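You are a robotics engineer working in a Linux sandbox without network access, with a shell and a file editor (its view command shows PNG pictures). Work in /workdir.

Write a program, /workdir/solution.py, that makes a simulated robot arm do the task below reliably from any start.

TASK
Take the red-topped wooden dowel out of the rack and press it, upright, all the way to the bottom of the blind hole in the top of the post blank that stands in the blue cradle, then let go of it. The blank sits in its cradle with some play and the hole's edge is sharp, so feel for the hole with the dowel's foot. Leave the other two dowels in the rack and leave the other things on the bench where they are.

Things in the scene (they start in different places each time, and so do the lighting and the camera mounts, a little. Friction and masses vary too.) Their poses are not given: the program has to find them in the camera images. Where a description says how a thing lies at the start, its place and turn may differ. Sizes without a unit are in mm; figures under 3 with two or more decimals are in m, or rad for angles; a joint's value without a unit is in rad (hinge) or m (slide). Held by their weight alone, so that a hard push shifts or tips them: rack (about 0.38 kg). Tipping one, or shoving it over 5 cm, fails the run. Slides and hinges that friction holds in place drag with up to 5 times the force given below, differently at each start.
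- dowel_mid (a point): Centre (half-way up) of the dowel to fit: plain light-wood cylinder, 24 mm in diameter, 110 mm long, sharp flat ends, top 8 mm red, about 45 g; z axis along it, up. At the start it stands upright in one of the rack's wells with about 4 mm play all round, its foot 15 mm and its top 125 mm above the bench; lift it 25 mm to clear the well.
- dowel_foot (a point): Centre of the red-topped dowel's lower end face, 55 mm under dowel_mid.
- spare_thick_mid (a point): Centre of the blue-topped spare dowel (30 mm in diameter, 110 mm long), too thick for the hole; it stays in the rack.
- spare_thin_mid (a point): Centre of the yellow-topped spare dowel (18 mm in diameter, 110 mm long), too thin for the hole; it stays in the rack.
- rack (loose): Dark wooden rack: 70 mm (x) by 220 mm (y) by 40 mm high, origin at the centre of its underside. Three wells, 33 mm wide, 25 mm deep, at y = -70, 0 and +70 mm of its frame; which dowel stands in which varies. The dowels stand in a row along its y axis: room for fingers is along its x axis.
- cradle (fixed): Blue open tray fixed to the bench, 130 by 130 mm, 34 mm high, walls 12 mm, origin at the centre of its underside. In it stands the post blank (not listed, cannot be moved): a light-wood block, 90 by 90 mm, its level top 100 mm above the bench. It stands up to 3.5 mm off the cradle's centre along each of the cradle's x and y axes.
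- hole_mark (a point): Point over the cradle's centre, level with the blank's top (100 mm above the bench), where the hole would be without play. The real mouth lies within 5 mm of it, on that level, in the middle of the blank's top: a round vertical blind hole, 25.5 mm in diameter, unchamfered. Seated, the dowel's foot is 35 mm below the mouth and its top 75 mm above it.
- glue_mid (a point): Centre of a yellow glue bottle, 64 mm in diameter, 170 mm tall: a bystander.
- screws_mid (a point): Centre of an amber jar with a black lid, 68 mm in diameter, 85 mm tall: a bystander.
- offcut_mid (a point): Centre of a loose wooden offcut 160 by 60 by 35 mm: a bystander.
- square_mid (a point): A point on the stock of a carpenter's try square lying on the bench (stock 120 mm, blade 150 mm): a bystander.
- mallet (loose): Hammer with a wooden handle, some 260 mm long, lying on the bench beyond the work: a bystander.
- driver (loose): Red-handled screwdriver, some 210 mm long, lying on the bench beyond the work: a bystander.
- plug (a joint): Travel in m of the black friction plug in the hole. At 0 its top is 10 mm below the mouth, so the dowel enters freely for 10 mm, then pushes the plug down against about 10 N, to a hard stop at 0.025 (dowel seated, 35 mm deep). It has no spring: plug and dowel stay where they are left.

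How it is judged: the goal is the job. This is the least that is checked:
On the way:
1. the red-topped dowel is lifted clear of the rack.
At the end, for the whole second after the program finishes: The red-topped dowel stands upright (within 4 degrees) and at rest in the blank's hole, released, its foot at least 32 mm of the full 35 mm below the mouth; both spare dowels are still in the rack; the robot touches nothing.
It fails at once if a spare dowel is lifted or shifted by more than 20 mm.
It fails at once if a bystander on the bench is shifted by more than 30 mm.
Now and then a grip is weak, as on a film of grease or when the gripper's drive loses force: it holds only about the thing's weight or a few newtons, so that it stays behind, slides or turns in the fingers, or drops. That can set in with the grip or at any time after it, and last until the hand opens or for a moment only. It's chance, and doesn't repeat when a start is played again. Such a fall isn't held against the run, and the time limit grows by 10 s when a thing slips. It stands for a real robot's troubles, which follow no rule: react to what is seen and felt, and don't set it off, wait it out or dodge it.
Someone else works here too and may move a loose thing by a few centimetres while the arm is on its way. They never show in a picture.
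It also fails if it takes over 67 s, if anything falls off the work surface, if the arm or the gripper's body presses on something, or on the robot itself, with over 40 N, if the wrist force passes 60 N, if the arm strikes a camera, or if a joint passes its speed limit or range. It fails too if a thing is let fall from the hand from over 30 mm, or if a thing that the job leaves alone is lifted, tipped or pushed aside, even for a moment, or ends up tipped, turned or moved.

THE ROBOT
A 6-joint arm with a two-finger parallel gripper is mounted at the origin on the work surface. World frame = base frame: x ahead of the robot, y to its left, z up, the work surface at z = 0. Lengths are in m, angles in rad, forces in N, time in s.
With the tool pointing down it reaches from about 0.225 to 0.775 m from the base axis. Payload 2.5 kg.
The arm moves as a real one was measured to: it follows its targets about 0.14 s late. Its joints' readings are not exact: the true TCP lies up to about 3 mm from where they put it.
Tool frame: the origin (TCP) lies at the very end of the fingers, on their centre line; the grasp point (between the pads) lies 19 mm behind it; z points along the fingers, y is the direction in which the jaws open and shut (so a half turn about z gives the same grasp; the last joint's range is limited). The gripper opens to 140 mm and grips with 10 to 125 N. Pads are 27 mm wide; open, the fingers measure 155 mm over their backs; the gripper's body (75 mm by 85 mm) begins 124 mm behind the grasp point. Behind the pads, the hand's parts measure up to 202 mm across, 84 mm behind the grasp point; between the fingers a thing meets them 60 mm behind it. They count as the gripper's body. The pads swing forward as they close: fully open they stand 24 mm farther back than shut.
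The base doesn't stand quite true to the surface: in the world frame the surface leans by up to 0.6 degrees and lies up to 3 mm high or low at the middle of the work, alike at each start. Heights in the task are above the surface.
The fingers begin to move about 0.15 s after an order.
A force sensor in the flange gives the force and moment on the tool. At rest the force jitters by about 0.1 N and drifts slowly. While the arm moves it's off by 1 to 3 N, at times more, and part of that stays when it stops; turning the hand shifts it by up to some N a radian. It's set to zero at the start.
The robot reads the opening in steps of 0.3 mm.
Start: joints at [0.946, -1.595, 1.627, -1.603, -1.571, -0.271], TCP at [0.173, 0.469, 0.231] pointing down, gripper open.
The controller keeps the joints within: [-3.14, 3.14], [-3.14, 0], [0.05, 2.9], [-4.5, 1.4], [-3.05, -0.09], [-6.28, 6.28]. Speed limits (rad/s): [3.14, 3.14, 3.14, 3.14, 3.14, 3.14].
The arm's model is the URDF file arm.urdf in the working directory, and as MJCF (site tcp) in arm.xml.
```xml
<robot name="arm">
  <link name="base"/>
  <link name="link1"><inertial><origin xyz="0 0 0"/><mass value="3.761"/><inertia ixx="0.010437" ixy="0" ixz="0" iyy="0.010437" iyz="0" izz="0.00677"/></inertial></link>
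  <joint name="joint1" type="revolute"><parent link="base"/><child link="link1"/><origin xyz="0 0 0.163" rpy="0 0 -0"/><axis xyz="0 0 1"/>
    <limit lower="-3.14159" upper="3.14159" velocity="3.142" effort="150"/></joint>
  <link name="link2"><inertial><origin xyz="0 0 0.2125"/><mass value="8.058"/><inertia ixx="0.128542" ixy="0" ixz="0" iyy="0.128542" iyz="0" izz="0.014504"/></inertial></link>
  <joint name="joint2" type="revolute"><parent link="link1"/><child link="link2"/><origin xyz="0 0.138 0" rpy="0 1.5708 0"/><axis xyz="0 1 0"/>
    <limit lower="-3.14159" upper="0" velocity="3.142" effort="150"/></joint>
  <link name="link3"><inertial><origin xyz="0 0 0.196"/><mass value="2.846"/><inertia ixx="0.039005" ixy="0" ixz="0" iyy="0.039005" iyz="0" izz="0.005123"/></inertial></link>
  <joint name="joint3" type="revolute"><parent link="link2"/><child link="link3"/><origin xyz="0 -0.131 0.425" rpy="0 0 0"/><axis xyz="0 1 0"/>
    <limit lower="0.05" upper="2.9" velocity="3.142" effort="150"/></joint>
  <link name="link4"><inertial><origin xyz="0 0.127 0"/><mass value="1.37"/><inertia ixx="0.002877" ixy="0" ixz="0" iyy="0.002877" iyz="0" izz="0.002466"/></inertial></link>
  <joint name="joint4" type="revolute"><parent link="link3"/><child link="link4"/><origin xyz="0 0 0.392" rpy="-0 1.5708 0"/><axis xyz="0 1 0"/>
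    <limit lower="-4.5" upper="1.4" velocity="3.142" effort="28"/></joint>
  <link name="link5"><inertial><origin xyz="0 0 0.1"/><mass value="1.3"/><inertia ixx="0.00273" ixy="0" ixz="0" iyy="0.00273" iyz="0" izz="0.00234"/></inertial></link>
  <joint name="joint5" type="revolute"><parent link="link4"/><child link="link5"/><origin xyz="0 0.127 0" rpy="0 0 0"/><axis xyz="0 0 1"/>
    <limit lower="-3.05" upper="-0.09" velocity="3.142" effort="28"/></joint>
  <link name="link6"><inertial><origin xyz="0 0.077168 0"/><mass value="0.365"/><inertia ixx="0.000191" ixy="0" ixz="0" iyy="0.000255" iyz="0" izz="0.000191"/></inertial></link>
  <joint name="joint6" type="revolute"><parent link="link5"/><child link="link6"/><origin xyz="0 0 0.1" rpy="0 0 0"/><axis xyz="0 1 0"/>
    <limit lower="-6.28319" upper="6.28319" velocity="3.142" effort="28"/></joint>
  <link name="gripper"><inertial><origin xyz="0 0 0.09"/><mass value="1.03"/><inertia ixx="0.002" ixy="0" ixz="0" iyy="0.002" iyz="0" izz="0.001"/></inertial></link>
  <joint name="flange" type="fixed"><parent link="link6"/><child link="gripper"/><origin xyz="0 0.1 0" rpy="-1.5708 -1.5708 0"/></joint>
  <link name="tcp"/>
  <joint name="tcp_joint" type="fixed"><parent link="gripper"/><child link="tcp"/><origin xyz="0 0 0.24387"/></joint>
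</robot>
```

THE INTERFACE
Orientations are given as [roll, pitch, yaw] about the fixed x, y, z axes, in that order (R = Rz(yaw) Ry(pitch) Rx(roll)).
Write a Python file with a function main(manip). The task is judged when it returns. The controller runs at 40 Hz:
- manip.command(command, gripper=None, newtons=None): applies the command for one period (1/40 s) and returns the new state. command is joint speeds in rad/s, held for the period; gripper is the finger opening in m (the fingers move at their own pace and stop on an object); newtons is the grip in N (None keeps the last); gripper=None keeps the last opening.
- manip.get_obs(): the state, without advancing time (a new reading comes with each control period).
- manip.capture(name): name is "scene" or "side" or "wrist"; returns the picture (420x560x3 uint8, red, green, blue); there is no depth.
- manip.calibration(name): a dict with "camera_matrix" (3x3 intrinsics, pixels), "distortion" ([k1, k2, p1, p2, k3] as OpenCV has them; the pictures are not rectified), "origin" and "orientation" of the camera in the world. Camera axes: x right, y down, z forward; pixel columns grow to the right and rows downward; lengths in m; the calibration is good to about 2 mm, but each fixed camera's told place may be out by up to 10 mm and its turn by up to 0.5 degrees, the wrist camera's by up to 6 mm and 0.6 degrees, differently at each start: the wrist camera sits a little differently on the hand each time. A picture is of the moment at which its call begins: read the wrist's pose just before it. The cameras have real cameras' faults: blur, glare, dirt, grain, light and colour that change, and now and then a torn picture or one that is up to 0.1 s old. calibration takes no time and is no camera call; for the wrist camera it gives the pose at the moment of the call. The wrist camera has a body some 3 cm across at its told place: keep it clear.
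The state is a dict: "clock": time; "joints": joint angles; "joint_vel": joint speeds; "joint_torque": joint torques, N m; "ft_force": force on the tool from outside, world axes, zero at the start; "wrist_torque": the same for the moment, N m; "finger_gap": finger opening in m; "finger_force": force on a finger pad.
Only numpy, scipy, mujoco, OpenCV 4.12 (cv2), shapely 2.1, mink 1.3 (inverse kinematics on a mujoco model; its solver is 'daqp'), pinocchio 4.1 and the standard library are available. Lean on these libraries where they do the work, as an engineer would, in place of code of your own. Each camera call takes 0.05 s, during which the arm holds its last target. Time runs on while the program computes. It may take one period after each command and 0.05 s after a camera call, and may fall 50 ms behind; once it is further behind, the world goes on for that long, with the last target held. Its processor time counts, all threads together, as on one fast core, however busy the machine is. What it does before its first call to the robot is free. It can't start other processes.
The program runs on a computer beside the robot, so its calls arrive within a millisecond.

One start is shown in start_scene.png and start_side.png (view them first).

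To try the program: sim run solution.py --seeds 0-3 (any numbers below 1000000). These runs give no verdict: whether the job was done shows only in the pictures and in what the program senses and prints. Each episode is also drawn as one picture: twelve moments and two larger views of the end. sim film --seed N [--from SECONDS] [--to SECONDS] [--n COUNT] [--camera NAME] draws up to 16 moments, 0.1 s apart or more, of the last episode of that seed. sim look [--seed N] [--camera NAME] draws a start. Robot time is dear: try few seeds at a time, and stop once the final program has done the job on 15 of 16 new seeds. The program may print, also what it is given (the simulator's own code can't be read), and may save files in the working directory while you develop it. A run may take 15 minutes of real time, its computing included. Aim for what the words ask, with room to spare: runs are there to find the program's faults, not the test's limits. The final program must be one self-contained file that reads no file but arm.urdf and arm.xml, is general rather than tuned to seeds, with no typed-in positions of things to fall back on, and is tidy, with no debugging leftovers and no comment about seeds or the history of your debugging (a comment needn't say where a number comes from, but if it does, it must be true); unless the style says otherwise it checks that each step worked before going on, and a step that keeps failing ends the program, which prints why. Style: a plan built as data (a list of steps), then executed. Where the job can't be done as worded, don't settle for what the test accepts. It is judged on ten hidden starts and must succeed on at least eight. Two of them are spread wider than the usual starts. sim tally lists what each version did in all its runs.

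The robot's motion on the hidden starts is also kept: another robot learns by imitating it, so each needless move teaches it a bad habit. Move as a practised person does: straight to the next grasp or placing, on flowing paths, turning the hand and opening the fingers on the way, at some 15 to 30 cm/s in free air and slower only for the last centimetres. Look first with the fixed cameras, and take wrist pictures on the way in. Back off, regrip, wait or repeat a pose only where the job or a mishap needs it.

View /workdir/start_scene.png

View /workdir/start_side.png

```bash
cd /workdir; ls -la; cat arm.xml; sim --help; nproc
```

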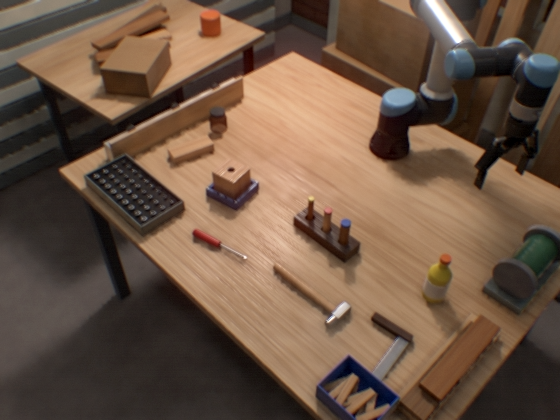

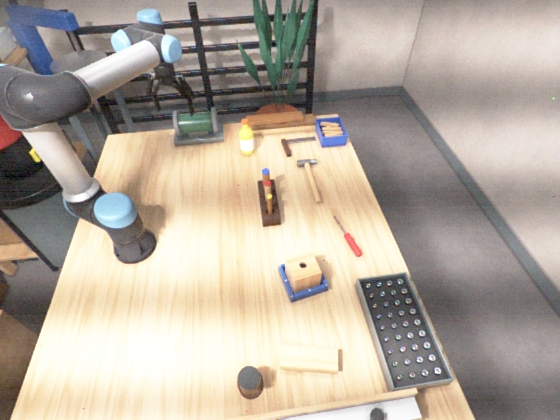

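```text
total 684
drwxr-xr-x  3 agent agent   4096 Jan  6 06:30 .
drwxr-xr-x 23 root  root    4096 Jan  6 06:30 ..
-rw-r--r--  1 agent agent   2854 Jan  1  1970 arm.urdf
-rw-r--r--  1 agent agent   1910 Jan  1  1970 arm.xml
drwxr-xr-x  2 agent agent   4096 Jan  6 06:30 pics
-rw-r--r--  1 agent agent 330894 Jan  1  1970 start_scene.png
-rw-r--r--  1 agent agent 345862 Jan  1  1970 start_side.png
<mujoco model="arm">
  <compiler angle="radian" eulerseq="XYZ"/>
  <worldbody>
    <body name="link1" pos="0 0 0.163" euler="0 0 -0">
      <joint name="joint1" axis="0 0 1" range="-3.14159 3.14159" armature="2.92"/>
      <inertial pos="0 0 0" mass="3.761" fullinertia="0.010437 0.010437 0.00677 0 0 0"/>
      <body name="link2" pos="0 0.138 0" euler="0 1.5708 0">
        <joint name="joint2" axis="0 1 0" range="-3.14159 0" armature="2.93"/>
        <inertial pos="0 0 0.2125" mass="8.058" fullinertia="0.128542 0.128542 0.014504 0 0 0"/>
        <body name="link3" pos="0 -0.131 0.425" euler="0 0 0">
          <joint name="joint3" axis="0 1 0" range="0.05 2.9" armature="2.59"/>
          <inertial pos="0 0 0.196" mass="2.846" fullinertia="0.039005 0.039005 0.005123 0 0 0"/>
          <body name="link4" pos="0 0 0.392" euler="-0 1.5708 0">
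            <joint name="joint4" axis="0 1 0" range="-4.5 1.4" armature="0.304"/>
            <inertial pos="0 0.127 0" mass="1.37" fullinertia="0.002877 0.002877 0.002466 0 0 0"/>
            <body name="link5" pos="0 0.127 0" euler="0 0 0">
              <joint name="joint5" axis="0 0 1" range="-3.05 -0.09" armature="0.299"/>
              <inertial pos="0 0 0.1" mass="1.3" fullinertia="0.00273 0.00273 0.00234 0 0 0"/>
              <body name="link6" pos="0 0 0.1" euler="0 0 0">
                <joint name="joint6" axis="0 1 0" range="-6.28319 6.28319" armature="0.292"/>
                <inertial pos="0 0.077168 0" mass="0.365" fullinertia="0.000191 0.000255 0.000191 0 0 0"/>
                <body name="gripper" pos="0 0.1 0" euler="-1.5708 -1.5708 0">
                  <inertial pos="0 0 0.090" mass="1.03" diaginertia="0.002 0.002 0.001"/>
                  <site name="tcp" pos="0 0 0.24387"/>
                </body>
              </body>
            </body>
          </body>
        </body>
      </body>
    </body>
  </worldbody>
</mujoco>usage: sim [-h] {run,look,film,tally} ...

positional arguments:
  {run,look,film,tally}

options:
  -h, --help            show this help message and exit
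4
```

```bash
cd /workdir; for c in run look film tally; do sim $c -h; done; ls pics; python -c "import cv2,mujoco,mink,scipy;print(cv2.__version__,mujoco.__version__,scipy.__version__)"; time sim look --seed 1; sim look --seed 1 --camera wrist; ls -R .
```

```text
usage: sim run [-h] [--seeds SEEDS] [--film] program

positional arguments:
  program

options:
  -h, --help     show this help message and exit
  --seeds SEEDS
  --film
usage: sim look [-h] [--seed SEED] [--camera CAMERA]

options:
  -h, --help       show this help message and exit
  --seed SEED
  --camera CAMERA
usage: sim film [-h] [--seed SEED] [--from START] [--to STOP] [--n N]
                [--camera CAMERA]

options:
  -h, --help       show this help message and exit
  --seed SEED
  --from START
  --to STOP
  --n N
  --camera CAMERA
usage: sim tally [-h] [program]

positional arguments:
  program

options:
  -h, --help  show this help message and exit
4.12.0 3.10.0 1.16.1
picture: /workdir/pics/look_1.png
picture: /workdir/pics/look_2.png
.:
arm.urdf
arm.xml
pics
start_scene.png
start_side.png

./pics:
look_1.png
look_2.png

real	0m6.873s
user	0m0.060s
sys	0m0.012s
```

View /workdir/pics/look_1.png

View /workdir/pics/look_2.png

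```bash
cd /workdir; mkdir -p d; cat > grab.py <<'E'
import numpy as np, pickle, os, time
def main(manip):
    o=manip.get_obs()
    out={'obs':o}
    for n in ['scene','side','wrist']:
        out[n]=(manip.calibration(n),[manip.capture(n) for _ in range(2)])
    k=len(os.listdir('d'))
    pickle.dump(out,open('d/s%d_%d.pkl'%(time.time()*100%1e8,os.getpid()),'wb'))
    print(o)
    for n in ['scene','side','wrist']: print(n,out[n][0])
E
time sim run grab.py --seeds 0-1; ls d
```

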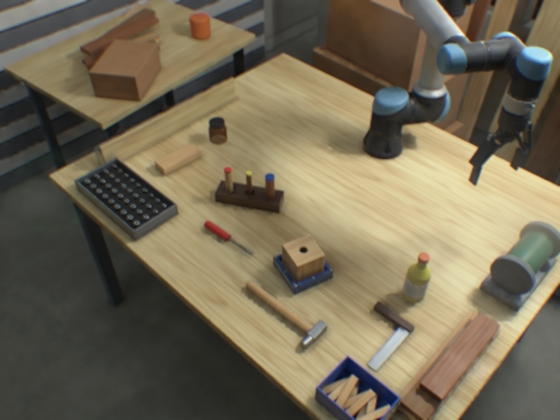

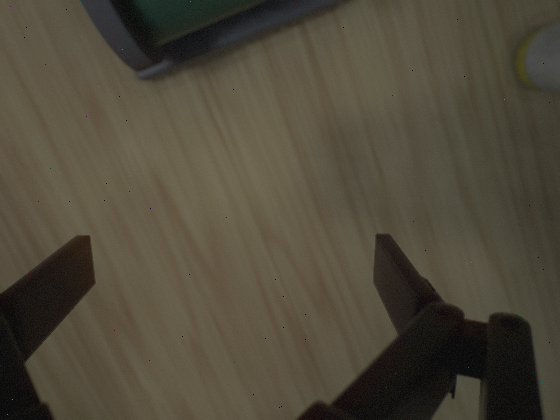

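```text
seed 0: ran (1.6 s)
  peaks (forces smoothed over 0.04 s; joint_speed as a share of its limit): {'wrist_N': 0.02, 'joint_speed': 0.0}
  printed:
    {'clock': 0.0, 'joints': array([ 0.945696, -1.5945  ,  1.627212, -1.6035  , -1.5708  , -0.271308]), 'joint_vel': array([ 9.93148791e-04, -6.75854774e-04, -2.43272314e-03,  3.79572715e-05,
           -2.12114335e-03,  2.01595825e-04]), 'joint_torque': array([ 1.15788048e-01, -2.24408504e+01, -2.37232713e+01, -2.66082477e+00,
            9.48837375e-03,  3.60116630e-03]), 'ft_force': array([0., 0., 0.]), 'wrist_torque': array([-3.34623054e-05, -4.70825328e-04,  2.84807137e-04]), 'finger_force': 0.0, 'finger_gap': 0.140065}
    scene {'camera_matrix': array([[539.58333333,   0.        , 279.5       ],
           [  0.        , 539.58333333, 209.5       ],
           [  0.        ,   0.        ,   1.        ]]), 'distortion': array([0., 0., 0., 0., 0.]), 'origin': array([1.41158679, 0.84763287, 1.30167761]), 'orientation': array([-2.36362856, -0.00535989,  2.35326959])}
    side {'camera_matrix': array([[341.8625 ,   0.     , 283.56   ],
           [  0.     , 341.38125, 212.11625],
           [  0.     ,   0.     ,   1.     ]]), 'distortion': array([-0.05513,  0.06234, -0.00062,  0.00087, -0.02063]), 'origin': array([ 0.42782088, -0.82958432,  0.97326435]), 'orientation': array([-2.39030145, -0.00684477, -0.17030025])}
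    wrist {'camera_matrix': array([[428.39125,   0.     , 276.79625],
           [  0.     , 428.39125, 189.97875],
           [  0.     ,   0.     ,   1.     ]]), 'distortion': array([0., 0., 0., 0., 0.]), 'origin': array([0.21948277, 0.54264536, 0.45440299]), 'orientation': array([ 2.88871909e+00, -1.85920173e-03, -3.54152013e-01])}
seed 1: ran (1.6 s)
  peaks (forces smoothed over 0.04 s; joint_speed as a share of its limit): {'wrist_N': 0.02, 'joint_speed': 0.0}
  printed:
    {'clock': 0.0, 'joints': array([ 0.945696, -1.5945  ,  1.6272  , -1.6035  , -1.5708  , -0.271296]), 'joint_vel': array([-0.00025499,  0.00020399, -0.00216652,  0.00071403,  0.00135203,
            0.00177646]), 'joint_torque': array([ 1.17771463e-01, -2.24528441e+01, -2.37187445e+01, -2.65946647e+00,
            1.95954156e-02,  8.45999081e-03]), 'ft_force': array([0., 0., 0.]), 'wrist_torque': array([0.00545713, 0.00363788, 0.00205631]), 'finger_force': 0.0, 'finger_gap': 0.140065}
    scene {'camera_matrix': array([[539.58333333,   0.        , 279.5       ],
           [  0.        , 539.58333333, 209.5       ],
           [  0.        ,   0.        ,   1.        ]]), 'distortion': array([0., 0., 0., 0., 0.]), 'origin': array([1.41627625, 0.8272172 , 1.25957241]), 'orientation': array([-2.36162632e+00, -1.08763577e-03,  2.33783144e+00])}
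    side {'camera_matrix': array([[341.8625 ,   0.     , 283.56   ],
           [  0.     , 341.38125, 212.11625],
           [  0.     ,   0.     ,   1.     ]]), 'distortion': array([-0.05513,  0.06234, -0.00062,  0.00087, -0.02063]), 'origin': array([ 0.42744077, -0.81561114,  0.98810569]), 'orientation': array([-2.40310887,  0.01599016, -0.19788591])}
    wrist {'camera_matrix': array([[428.39125,   0.     , 276.79625],
           [  0.     , 428.39125, 189.97875],
           [  0.     ,   0.     ,   1.     ]]), 'distortion': array([0., 0., 0., 0., 0.]), 'origin': array([0.21947919, 0.54264712, 0.45440293]), 'orientation': array([ 2.88871909e+00, -1.85920173e-03, -3.54152013e-01])}
2 run
s21708044_1071.pkl
s21708373_1070.pkl

real	0m12.459s
user	0m0.050s
sys	0m0.012s
```

```bash
cd /workdir; for s in 2 3 4 5 6 7; do sim look --seed $s --camera scene; sim look --seed $s --camera side; done; python -c "
import cv2,numpy as np
im=[cv2.imread('pics/look_%d.png'%i) for i in range(3,15)]
cv2.imwrite('m1.png',np.vstack([np.hstack(im[0::2][:3]),np.hstack(im[1::2][:3])]))
cv2.imwrite('m2.png',np.vstack([np.hstack(im[0::2][3:]),np.hstack(im[1::2][3:])]))"
```

View /workdir/m1.png

View /workdir/m2.png

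```text
picture: /workdir/pics/look_3.png
picture: /workdir/pics/look_4.png
picture: /workdir/pics/look_5.png
picture: /workdir/pics/look_6.png
picture: /workdir/pics/look_7.png
picture: /workdir/pics/look_8.png
picture: /workdir/pics/look_9.png
picture: /workdir/pics/look_10.png
picture: /workdir/pics/look_11.png
picture: /workdir/pics/look_12.png
picture: /workdir/pics/look_13.png
picture: /workdir/pics/look_14.png
```

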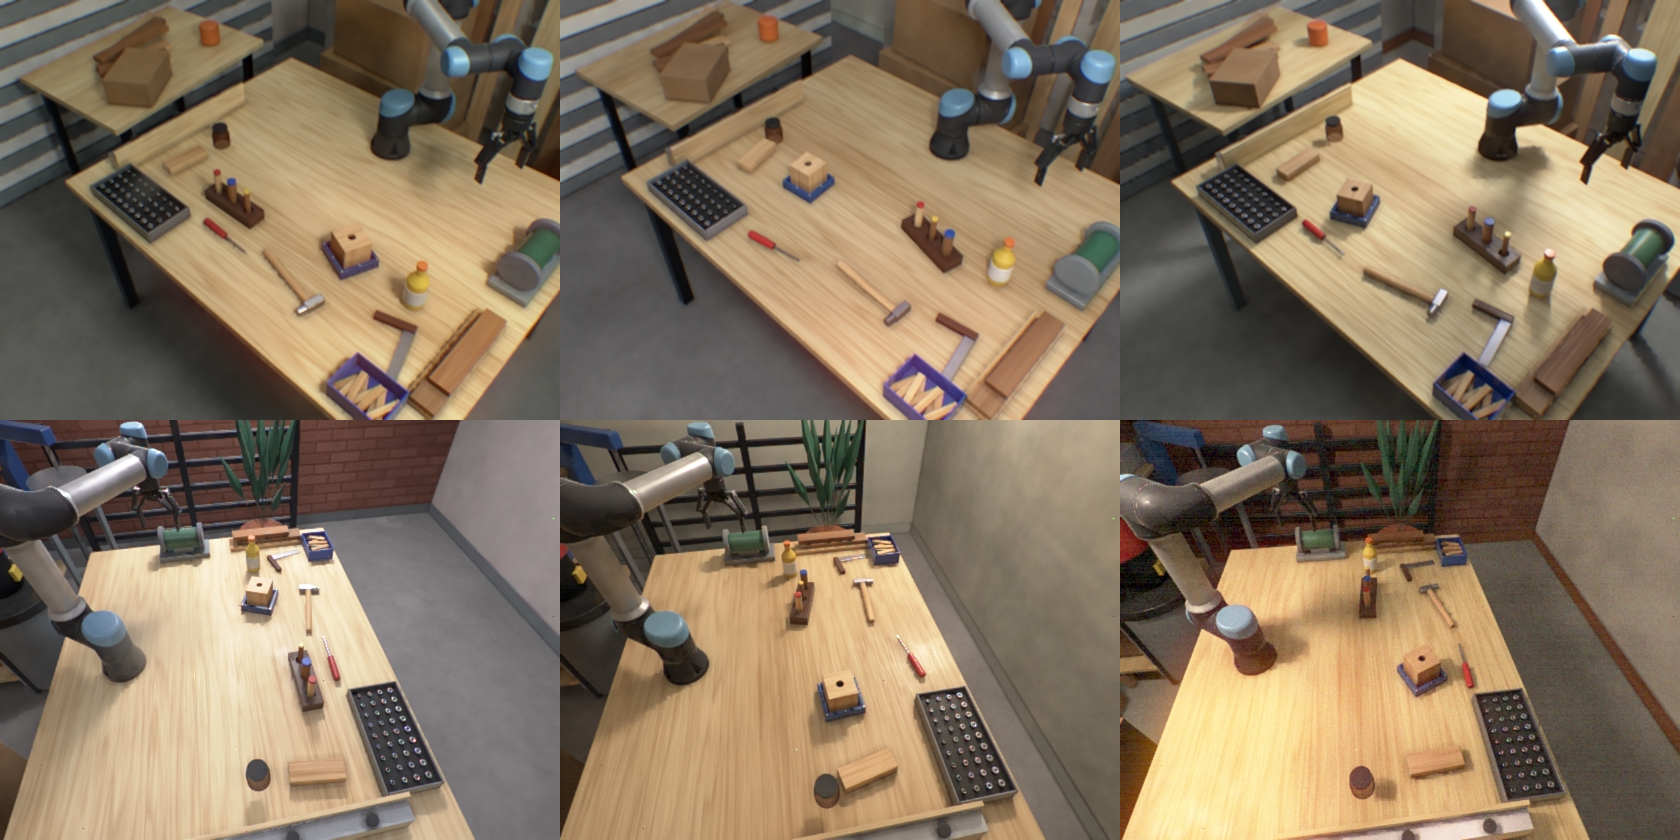

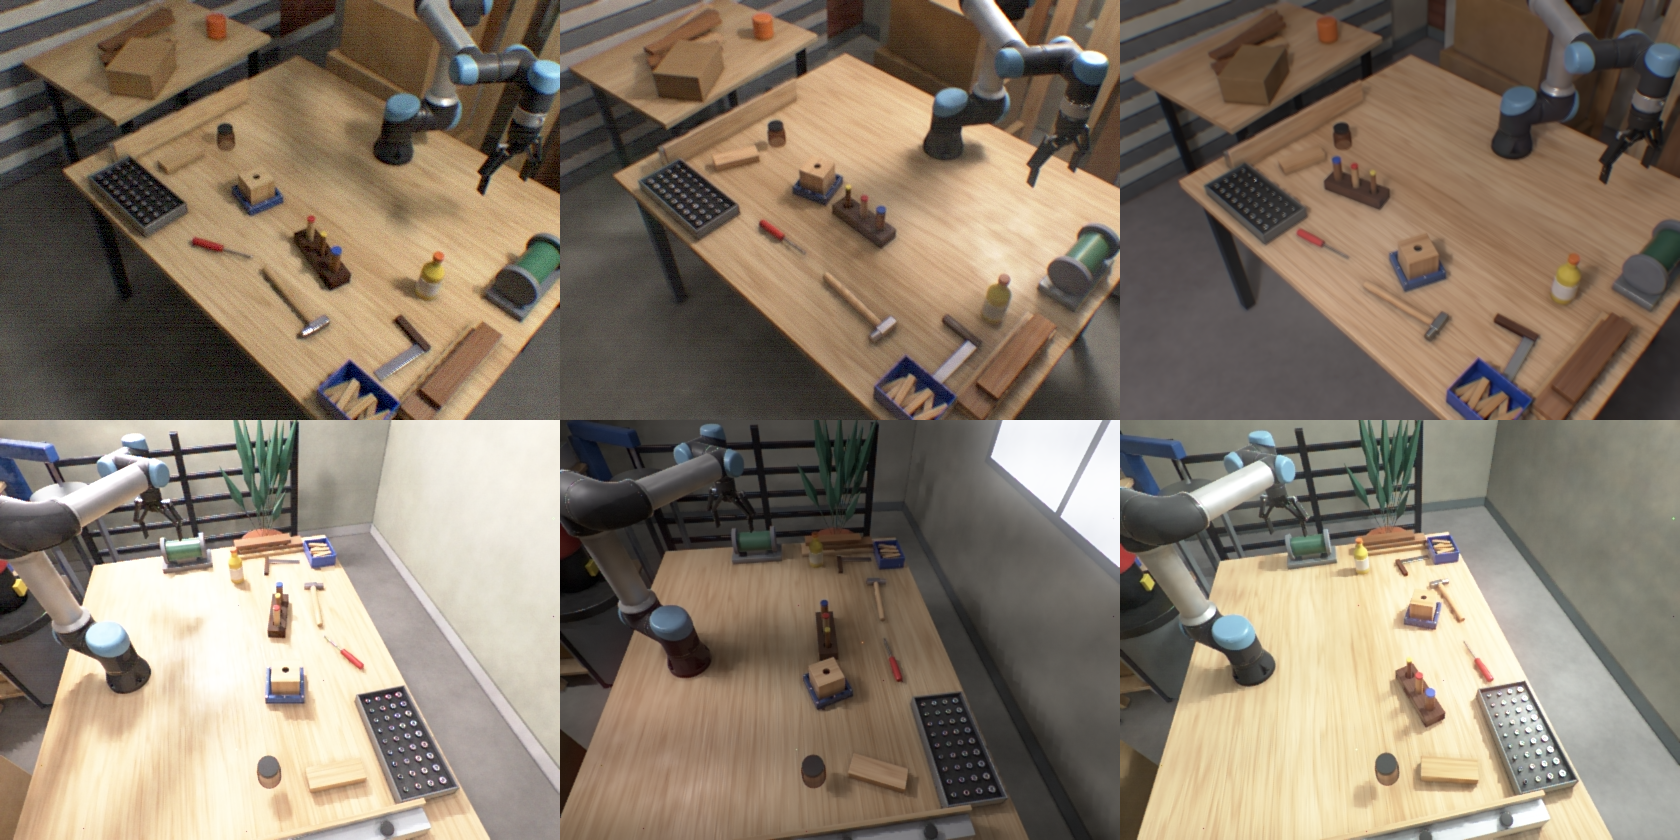

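```bash
cd /workdir; cat > t0.py <<'E'
import pickle,glob,cv2,numpy as np,mujoco
from scipy.spatial.transform import Rotation as Ro
m=mujoco.MjModel.from_xml_path('arm.xml');d=mujoco.MjData(m)
np.set_printoptions(precision=4,suppress=True)
rows=[]
for f in sorted(glob.glob('d/s*.pkl')):
    D=pickle.load(open(f,'rb'));d.qpos[:]=D['obs']['joints'];mujoco.mj_kinematics(m,d)
    R=d.site_xmat[0].reshape(3,3);p=d.site_xpos[0];c=D['wrist'][0]
    print(p,R);print(R.T@(c['origin']-p),R.T@Ro.from_euler('xyz',c['orientation']).as_matrix())
    row=[]
    for n in ['scene','side']:
        c,im=D[n];Rc=Ro.from_euler('xyz',c['orientation']).as_matrix()
        X,Y=np.meshgrid(np.arange(.2,.9,.002),np.arange(.6,-.6,-.002))
        P=np.stack([X,Y,0*X+.04],-1).reshape(-1,3)
        uv=cv2.projectPoints((P-c['origin'])@Rc,np.zeros(3),np.zeros(3),c['camera_matrix'],c['distortion'])[0].reshape(*X.shape,2).astype('f4')
        rows.append(cv2.remap(im[0],uv,None,cv2.INTER_CUBIC))
cv2.imwrite('m1.png',np.hstack(rows)[...,::-1])
E
python t0.py; for s in 2 3 4 5 6 7; do sim look --seed $s --camera wrist; done;python -c "
import cv2,numpy as np
im=[cv2.imread('pics/look_%d.png'%i) for i in range(15,21)]
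cv2.imwrite('m2.png',np.vstack([np.hstack(im[:3]),np.hstack(im[3:])]))"; ls pics
```

View /workdir/m1.png

```text
[0.1732 0.469  0.2312] [[ 0.3465  0.9381  0.    ]
 [ 0.9381 -0.3465 -0.    ]
 [-0.      0.     -1.    ]]
[ 0.0851  0.0179 -0.2232] [[-0.0004 -0.9682 -0.2502]
 [ 1.     -0.0008  0.0017]
 [-0.0019 -0.2502  0.9682]]
[0.1732 0.469  0.2312] [[ 0.3465  0.9381 -0.    ]
 [ 0.9381 -0.3465 -0.    ]
 [-0.      0.     -1.    ]]
[ 0.0851  0.0179 -0.2232] [[-0.0004 -0.9682 -0.2502]
 [ 1.     -0.0008  0.0017]
 [-0.0019 -0.2502  0.9682]]
picture: /workdir/pics/look_15.png
picture: /workdir/pics/look_16.png
picture: /workdir/pics/look_17.png
picture: /workdir/pics/look_18.png
picture: /workdir/pics/look_19.png
picture: /workdir/pics/look_20.png
look_1.png
look_10.png
look_11.png
look_12.png
look_13.png
look_14.png
look_15.png
look_16.png
look_17.png
look_18.png
look_19.png
look_2.png
look_20.png
look_3.png
look_4.png
look_5.png
look_6.png
look_7.png
look_8.png
look_9.png
```

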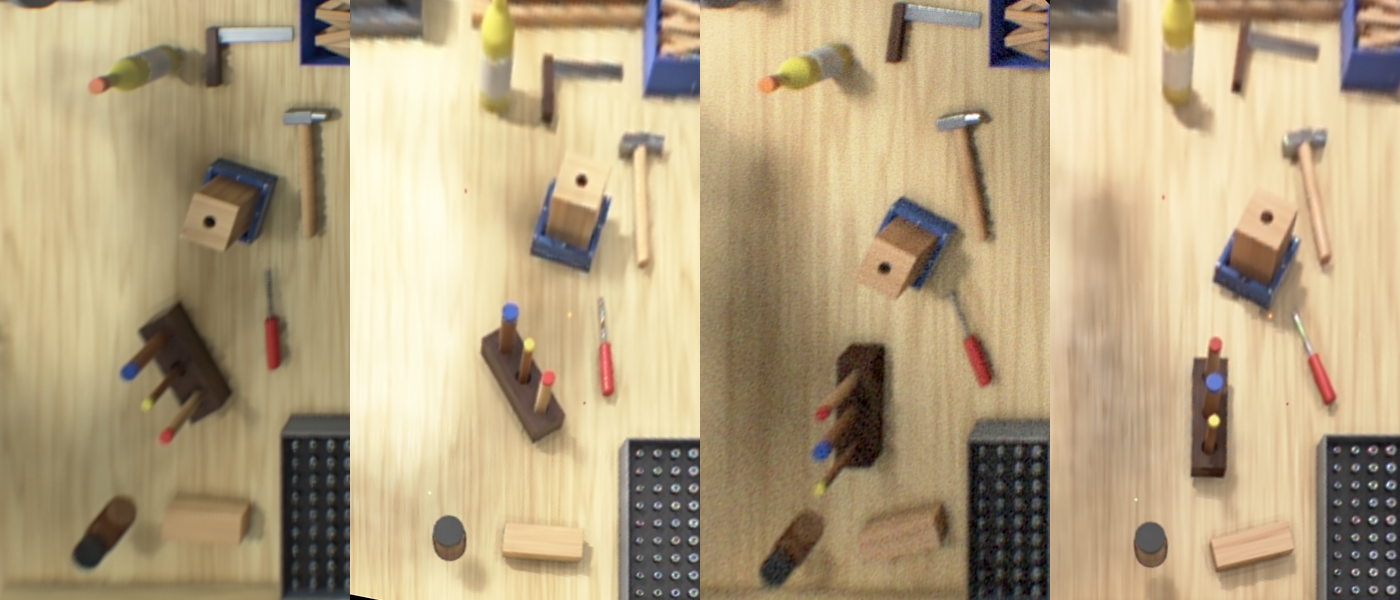

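```bash
cd /workdir; mkdir -p L; for s in $(seq 100 139); do for c in scene side; do f=$(sim look --seed $s --camera $c | awk '{print $2}'); mv $f L/${s}_$c.png; done; done; ls L | wc -l
```

View /workdir/m2.png

```text
80
```

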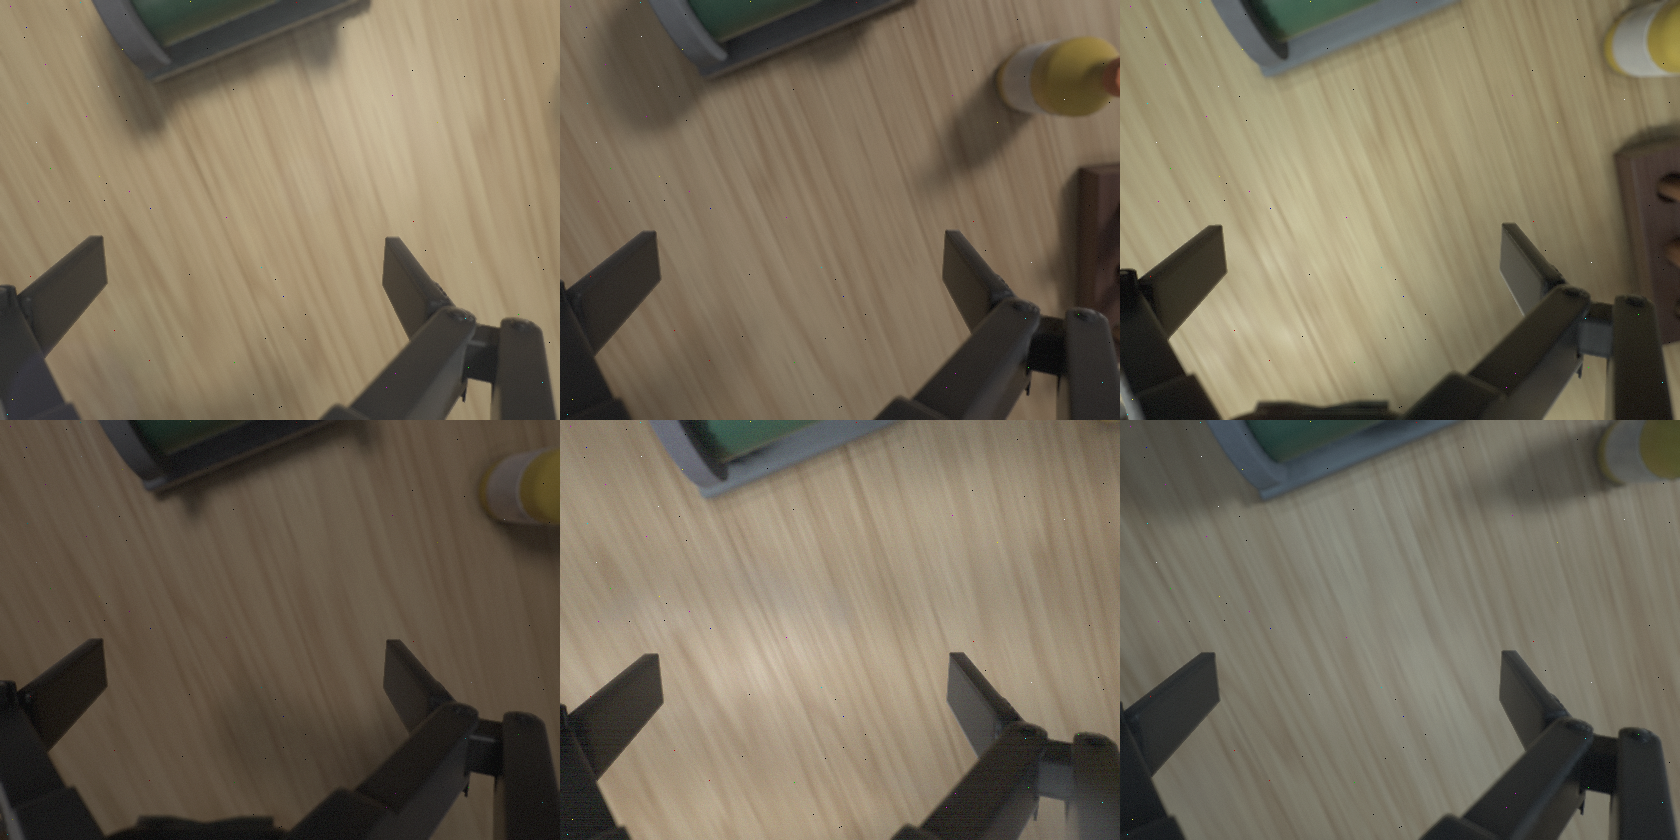

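```bash
cd /workdir; cat > vis0.py <<'E'
import itertools, cv2, numpy as np
from scipy.spatial.transform import Rotation
cv2.setNumThreads(1)
DOWEL_TOP=.125; BLANK_TOP=.1; WELL_PITCH=.07
class View:
    def __init__(self, image, K, dist, origin, R):
        self.image,self.K,self.dist,self.origin,self.R=image,K,dist,origin,R
    def project(self, P):
        c=(np.asarray(P)-self.origin)@self.R
        x,y=c[...,0]/c[...,2],c[...,1]/c[...,2]
        if self.dist.any():
            k1,k2,p1,p2,k3=self.dist
            r=np.minimum(x*x+y*y,1.5); g=1+r*(k1+r*(k2+r*k3))
            x,y=x*g+2*p1*x*y+p2*(r+2*x*x), y*g+p1*(r+2*y*y)+2*p2*x*y
        return np.stack([self.K[0,0]*x+self.K[0,2],self.K[1,1]*y+self.K[1,2]],-1)
    def plan(self, xs, ys, z, image=None):
        X,Y=np.meshgrid(xs,ys)
        uv=self.project(np.dstack([X,Y,np.full_like(X,z)])).astype('f4')
        return cv2.remap(self.image if image is None else image,uv,None,cv2.INTER_LINEAR,borderMode=cv2.BORDER_REPLICATE)
CELL=.004
XS=np.arange(.12,.92,CELL); YS=np.arange(-.64,.64,CELL)
def cues(plan,wood):
    l=np.log((plan.astype('f4')+6)/(wood+6))
    r,g,b=l[...,0],l[...,1],l[...,2]
    return dict(dark=np.clip(-l.mean(2),0,1.0),lum=l.mean(2),red=np.clip(r-g-np.maximum(g-b,0),0,.8),blue=np.clip(b-np.maximum(r,g),0,.8),yellow=np.clip(g-b,0,.6))
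def shift(a,d):
    return cv2.warpAffine(a,np.float32([[1,0,-d[0]/CELL],[0,1,-d[1]/CELL]]),a.shape[::-1])
def survey(view):
    img=cv2.GaussianBlur(view.image,(0,0),.7)
    low=view.plan(XS,YS,.028,img)
    wood=np.median(low[::4,::4].reshape(-1,3),0).astype('f4')
    base=cues(low,wood); mouth=cues(view.plan(XS,YS,BLANK_TOP,img),wood); caps=cues(view.plan(XS,YS,DOWEL_TOP-.002,img),wood)
    blur=lambda a,s:cv2.GaussianBlur(a,(0,0),s/CELL)
    u,v=np.meshgrid(*[np.arange(-36,37)*CELL]*2); rad=np.hypot(u,v)
    mean=lambda a,k:cv2.filter2D(a,-1,(k/k.sum()).astype('f4'))
    spot=np.clip(cv2.morphologyEx(mouth['lum'],cv2.MORPH_BLACKHAT,cv2.getStructuringElement(cv2.MORPH_ELLIPSE,(11,11))),0,1)
    spot=np.clip(blur(spot,.004)-mean(spot,(rad>.02)&(rad<.035)),0,None)
    light=np.clip(1+mean(mouth['lum'],(rad>.02)&(rad<.035)),0,1)
    hole=spot*light*mean(base['blue'],(rad>.045)&(rad<.085))
    pop=lambda a:cv2.dilate(np.clip(blur(a,.003)-blur(a,.02),0,None),np.ones((3,3)))
    red,blue,yellow=pop(caps['red']),pop(caps['blue']),pop(caps['yellow'])
    yaws=np.radians(np.arange(-90,90,7.5)); rack=[]
    for yaw in yaws:
        a,b=abs(u*np.cos(yaw)+v*np.sin(yaw)),abs(v*np.cos(yaw)-u*np.sin(yaw))
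        inner=(a<.035)&(b<.11); ring=(a<.06)&(b<.135)&~inner
        body=np.clip(cv2.filter2D(base['dark'],-1,(inner/inner.sum()-ring/ring.sum()).astype('f4')),0,None)
        d=WELL_PITCH*np.array([-np.sin(yaw),np.cos(yaw)])
        R,B,Y=([shift(m,-d),m,shift(m,d)] for m in (red,blue,yellow))
        rack.append([body*(R[i]+B[j]+Y[k]) for i,j,k in itertools.permutations(range(3))])
    rack=np.array(rack)
    a,p,iy,ix=np.unravel_index(rack.argmax(),rack.shape)
    i=list(itertools.permutations(range(3)))[p][0]
    yaw=yaws[a]; c=np.array([XS[ix],YS[iy]])
    dowel=c+(i-1)*WELL_PITCH*np.array([-np.sin(yaw),np.cos(yaw)])
    m=rack.max((0,1)); s=m.max(); m[max(iy-30,0):iy+30,max(ix-30,0):ix+30]=0
    hy,hx=np.unravel_index(hole.argmax(),hole.shape); hs=hole.max(); hole[max(hy-10,0):hy+10,max(hx-10,0):hx+10]=0
    return dict(rack=c,yaw=yaw,dowel=dowel,s=s,s2=m.max(),hole=np.array([XS[hx],YS[hy]]),hs=hs,hs2=hole.max())
E
cat > t1.py <<'E'
from vis0 import *
import pickle,glob,time
np.set_printoptions(precision=3,suppress=True)
D=pickle.load(open(sorted(glob.glob('d/s*.pkl'))[0],'rb'))
tiles=[]
for s in range(100,140):
    for n in ['scene','side']:
        c=D[n][0]; im=cv2.imread(f'L/{s}_{n}.png')[...,::-1].copy()
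        v=View(im,c['camera_matrix'],c['distortion'],c['origin'],Rotation.from_euler('xyz',c['orientation']).as_matrix())
        t=time.time();r=survey(v);t=time.time()-t
        print(s,n,r['dowel'],'%4.0f %.3f %.3f'%(np.degrees(r['yaw']),r['s'],r['s2']),r['hole'],'%.3f %.3f t%.2f'%(r['hs'],r['hs2'],t))
        for P,col in(([*r['dowel'],.125],(0,255,0)),([*r['hole'],.1],(0,255,255))):
            cv2.circle(im,tuple(v.project(P).round().astype(int)),9,col,1)
        tiles.append(im[130:330,160:440] if n=='scene' else im[120:320,200:380])
cv2.imwrite('m1.png',np.vstack([np.hstack(tiles[i*8:i*8+8]) for i in range(10)])[...,::-1])
E
python t1.py
```

View /workdir/m1.png

```text
100 scene [ 0.609 -0.155]   30 0.592 0.145 [0.916 0.636] 0.157 0.116 t0.75
100 side [ 0.557 -0.215]   22 0.562 0.137 [0.864 0.5  ] 0.090 0.084 t0.56
101 scene [0.684 0.108]  -15 0.341 0.155 [ 0.652 -0.196] 0.168 0.074 t0.57
101 side [0.64  0.064]  -15 0.511 0.094 [ 0.604 -0.244] 0.166 0.052 t0.60
102 scene [ 0.627 -0.1  ]   38 0.739 0.212 [0.488 0.292] 0.195 0.116 t0.55
102 side [ 0.623 -0.152]   38 0.498 0.094 [0.512 0.276] 0.095 0.062 t0.56
103 scene [ 0.669 -0.009]    7 0.677 0.155 [ 0.512 -0.108] 0.178 0.090 t0.57
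103 side [ 0.653 -0.061]    7 0.619 0.133 [ 0.496 -0.152] 0.146 0.095 t0.55
104 scene [ 0.618 -0.08 ]   15 0.257 0.181 [0.596 0.128] 0.163 0.093 t0.55
104 side [ 0.623 -0.135]    7 0.349 0.093 [0.604 0.1  ] 0.077 0.063 t0.59
105 scene [0.549 0.065]   22 0.838 0.132 [0.488 0.364] 0.232 0.107 t0.74
105 side [ 0.529 -0.003]   22 0.206 0.066 [ 0.88  -0.408] 0.062 0.061 t0.65
106 scene [ 0.636 -0.192]   -7 0.702 0.150 [0.464 0.208] 0.178 0.111 t0.56
106 side [ 0.624 -0.216]   -7 0.380 0.156 [0.864 0.544] 0.106 0.105 t0.58
107 scene [ 0.498 -0.18 ]   15 0.609 0.204 [0.636 0.208] 0.180 0.116 t0.70
107 side [ 0.481 -0.237]    7 0.458 0.127 [0.66  0.156] 0.136 0.084 t0.62
108 scene [ 0.622 -0.22 ]   15 0.729 0.175 [0.5  0.22] 0.210 0.136 t0.72
108 side [ 0.594 -0.296]   15 0.598 0.141 [0.484 0.172] 0.177 0.116 t0.60
109 scene [0.448 0.32 ]   22 0.434 0.144 [0.828 0.436] 0.120 0.079 t0.57
109 side [0.452 0.28 ]   22 0.426 0.159 [ 0.476 -0.184] 0.158 0.060 t0.60
110 scene [0.626 0.404]   15 0.724 0.140 [ 0.58  -0.188] 0.109 0.076 t0.58
110 side [0.611 0.385]    7 0.619 0.123 [ 0.564 -0.216] 0.155 0.075 t0.58
111 scene [ 0.524 -0.128]   30 0.298 0.203 [0.576 0.124] 0.177 0.095 t0.61
111 side [ 0.496 -0.204]   38 0.500 0.119 [0.568 0.08 ] 0.134 0.064 t0.73
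112 scene [ 0.45 -0.16]  -15 0.676 0.120 [0.496 0.28 ] 0.189 0.138 t0.66
112 side [ 0.442 -0.2  ]  -15 0.603 0.131 [0.492 0.256] 0.168 0.106 t0.67
113 scene [0.463 0.293]    7 0.406 0.185 [ 0.596 -0.088] 0.155 0.042 t0.75
113 side [0.398 0.232]   15 0.620 0.156 [ 0.556 -0.156] 0.193 0.062 t0.71
114 scene [0.501 0.043]  -22 0.623 0.136 [0.904 0.636] 0.151 0.142 t0.74
114 side [0.497 0.011]  -30 0.159 0.093 [ 0.468 -0.184] 0.118 0.087 t0.80
115 scene [0.492 0.136]  -15 0.628 0.111 [0.86 0.56] 0.183 0.170 t0.76
115 side [0.44  0.096]  -15 0.442 0.122 [ 0.864 -0.472] 0.123 0.117 t0.77
116 scene [0.545 0.128]  -38 0.804 0.159 [ 0.612 -0.032] 0.189 0.138 t0.78
116 side [0.545 0.092]  -38 0.472 0.232 [ 0.608 -0.064] 0.159 0.084 t0.78
117 scene [ 0.462 -0.124]  -15 0.679 0.192 [0.632 0.16 ] 0.199 0.106 t0.76
117 side [ 0.442 -0.184]  -15 0.493 0.114 [0.636 0.108] 0.153 0.121 t0.78
118 scene [0.575 0.449]    7 0.657 0.135 [ 0.6   -0.292] 0.114 0.096 t0.73
118 side [0.571 0.389]    7 0.491 0.142 [ 0.6   -0.352] 0.128 0.075 t0.69
119 scene [ 0.597 -0.189]  -22 0.314 0.117 [0.564 0.368] 0.124 0.065 t0.77
119 side [ 0.609 -0.277]  -22 0.546 0.097 [0.572 0.288] 0.082 0.071 t0.78
120 scene [ 0.668 -0.112]   15 0.404 0.158 [0.54  0.124] 0.175 0.110 t0.79
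120 side [ 0.668 -0.148]   15 0.504 0.100 [0.556 0.116] 0.161 0.061 t0.85
121 scene [ 0.52 -0.04]  -15 0.613 0.127 [0.5   0.172] 0.160 0.119 t0.86
121 side [ 0.484 -0.1  ]  -22 0.551 0.199 [0.46  0.128] 0.162 0.132 t0.83
122 scene [ 0.512 -0.12 ]   -7 0.382 0.088 [0.672 0.176] 0.077 0.049 t0.82
122 side [ 0.492 -0.184]    0 0.422 0.161 [0.652 0.12 ] 0.160 0.129 t0.82
123 scene [0.553 0.237]   -7 0.130 0.040 [ 0.62 -0.1 ] 0.070 0.031 t0.80
123 side [0.558 0.24 ]  -15 0.150 0.034 [ 0.872 -0.324] 0.051 0.048 t0.81
124 scene [0.632 0.316]   15 0.549 0.162 [ 0.576 -0.008] 0.104 0.086 t0.78
124 side [0.616 0.244]    7 0.531 0.127 [ 0.552 -0.068] 0.140 0.056 t0.79
125 scene [ 0.644 -0.096]   38 0.670 0.185 [0.66  0.316] 0.223 0.116 t0.79
125 side [ 0.612 -0.168]   38 0.478 0.134 [0.66  0.288] 0.134 0.075 t0.80
126 scene [ 0.572 -0.216]   -7 0.577 0.154 [0.5   0.088] 0.153 0.096 t0.79
126 side [ 0.576 -0.272]   -7 0.220 0.061 [ 0.86  -0.528] 0.070 0.067 t0.79
127 scene [ 0.468 -0.086]    0 0.389 0.115 [0.496 0.208] 0.135 0.119 t0.78
127 side [ 0.408 -0.158]    0 0.651 0.120 [0.856 0.468] 0.154 0.150 t0.80
128 scene [0.455 0.473]  -68 0.126 0.124 [0.504 0.264] 0.050 0.043 t1.12
128 side [0.571 0.171]   30 0.442 0.125 [ 0.44  -0.248] 0.110 0.061 t0.81
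129 scene [ 0.429 -0.192]  -38 0.389 0.201 [0.596 0.236] 0.155 0.077 t0.79
129 side [ 0.389 -0.236]  -38 0.517 0.074 [0.572 0.208] 0.099 0.055 t0.80
130 scene [0.56  0.104]    0 0.526 0.121 [0.784 0.636] 0.097 0.091 t0.79
130 side [0.536 0.044]    0 0.150 0.148 [ 0.62  -0.296] 0.125 0.079 t0.79
131 scene [0.533 0.187]  -22 0.199 0.156 [ 0.656 -0.176] 0.165 0.126 t0.78
131 side [0.501 0.155]  -22 0.424 0.204 [ 0.608 -0.22 ] 0.189 0.077 t0.77
132 scene [0.54  0.276]   15 0.285 0.120 [0.828 0.604] 0.112 0.111 t0.77
132 side [0.572 0.276]   15 0.385 0.242 [0.916 0.548] 0.077 0.063 t0.78
133 scene [ 0.554 -0.272]   15 0.668 0.185 [0.688 0.3  ] 0.170 0.106 t0.79
133 side [ 0.51  -0.356]   15 0.458 0.178 [0.916 0.508] 0.079 0.060 t0.81
134 scene [0.601 0.267]   45 0.663 0.160 [ 0.604 -0.252] 0.174 0.128 t0.82
134 side [0.587 0.244]   38 0.226 0.063 [ 0.592 -0.28 ] 0.128 0.076 t0.82
135 scene [ 0.59  -0.196]   15 0.701 0.204 [0.648 0.16 ] 0.199 0.140 t0.78
135 side [ 0.555 -0.255]    7 0.751 0.143 [0.64  0.116] 0.160 0.146 t0.80
136 scene [ 0.569 -0.155]  -45 0.626 0.147 [0.524 0.168] 0.160 0.106 t0.79
136 side [ 0.541 -0.219]  -45 0.406 0.115 [0.52  0.128] 0.115 0.077 t0.82
137 scene [0.531 0.047]   -7 0.697 0.137 [ 0.624 -0.14 ] 0.145 0.112 t0.80
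137 side [0.527 0.015]   -7 0.459 0.120 [ 0.62  -0.184] 0.138 0.094 t0.80
138 scene [ 0.644 -0.192]  -22 0.749 0.153 [0.844 0.56 ] 0.195 0.108 t0.80
138 side [ 0.639 -0.223]  -22 0.240 0.127 [0.916 0.488] 0.101 0.083 t0.69
139 scene [ 0.64  -0.208]  -22 0.495 0.147 [0.856 0.556] 0.327 0.221 t0.58
139 side [ 0.66  -0.252]  -22 0.331 0.121 [ 0.876 -0.324] 0.120 0.115 t0.56
```

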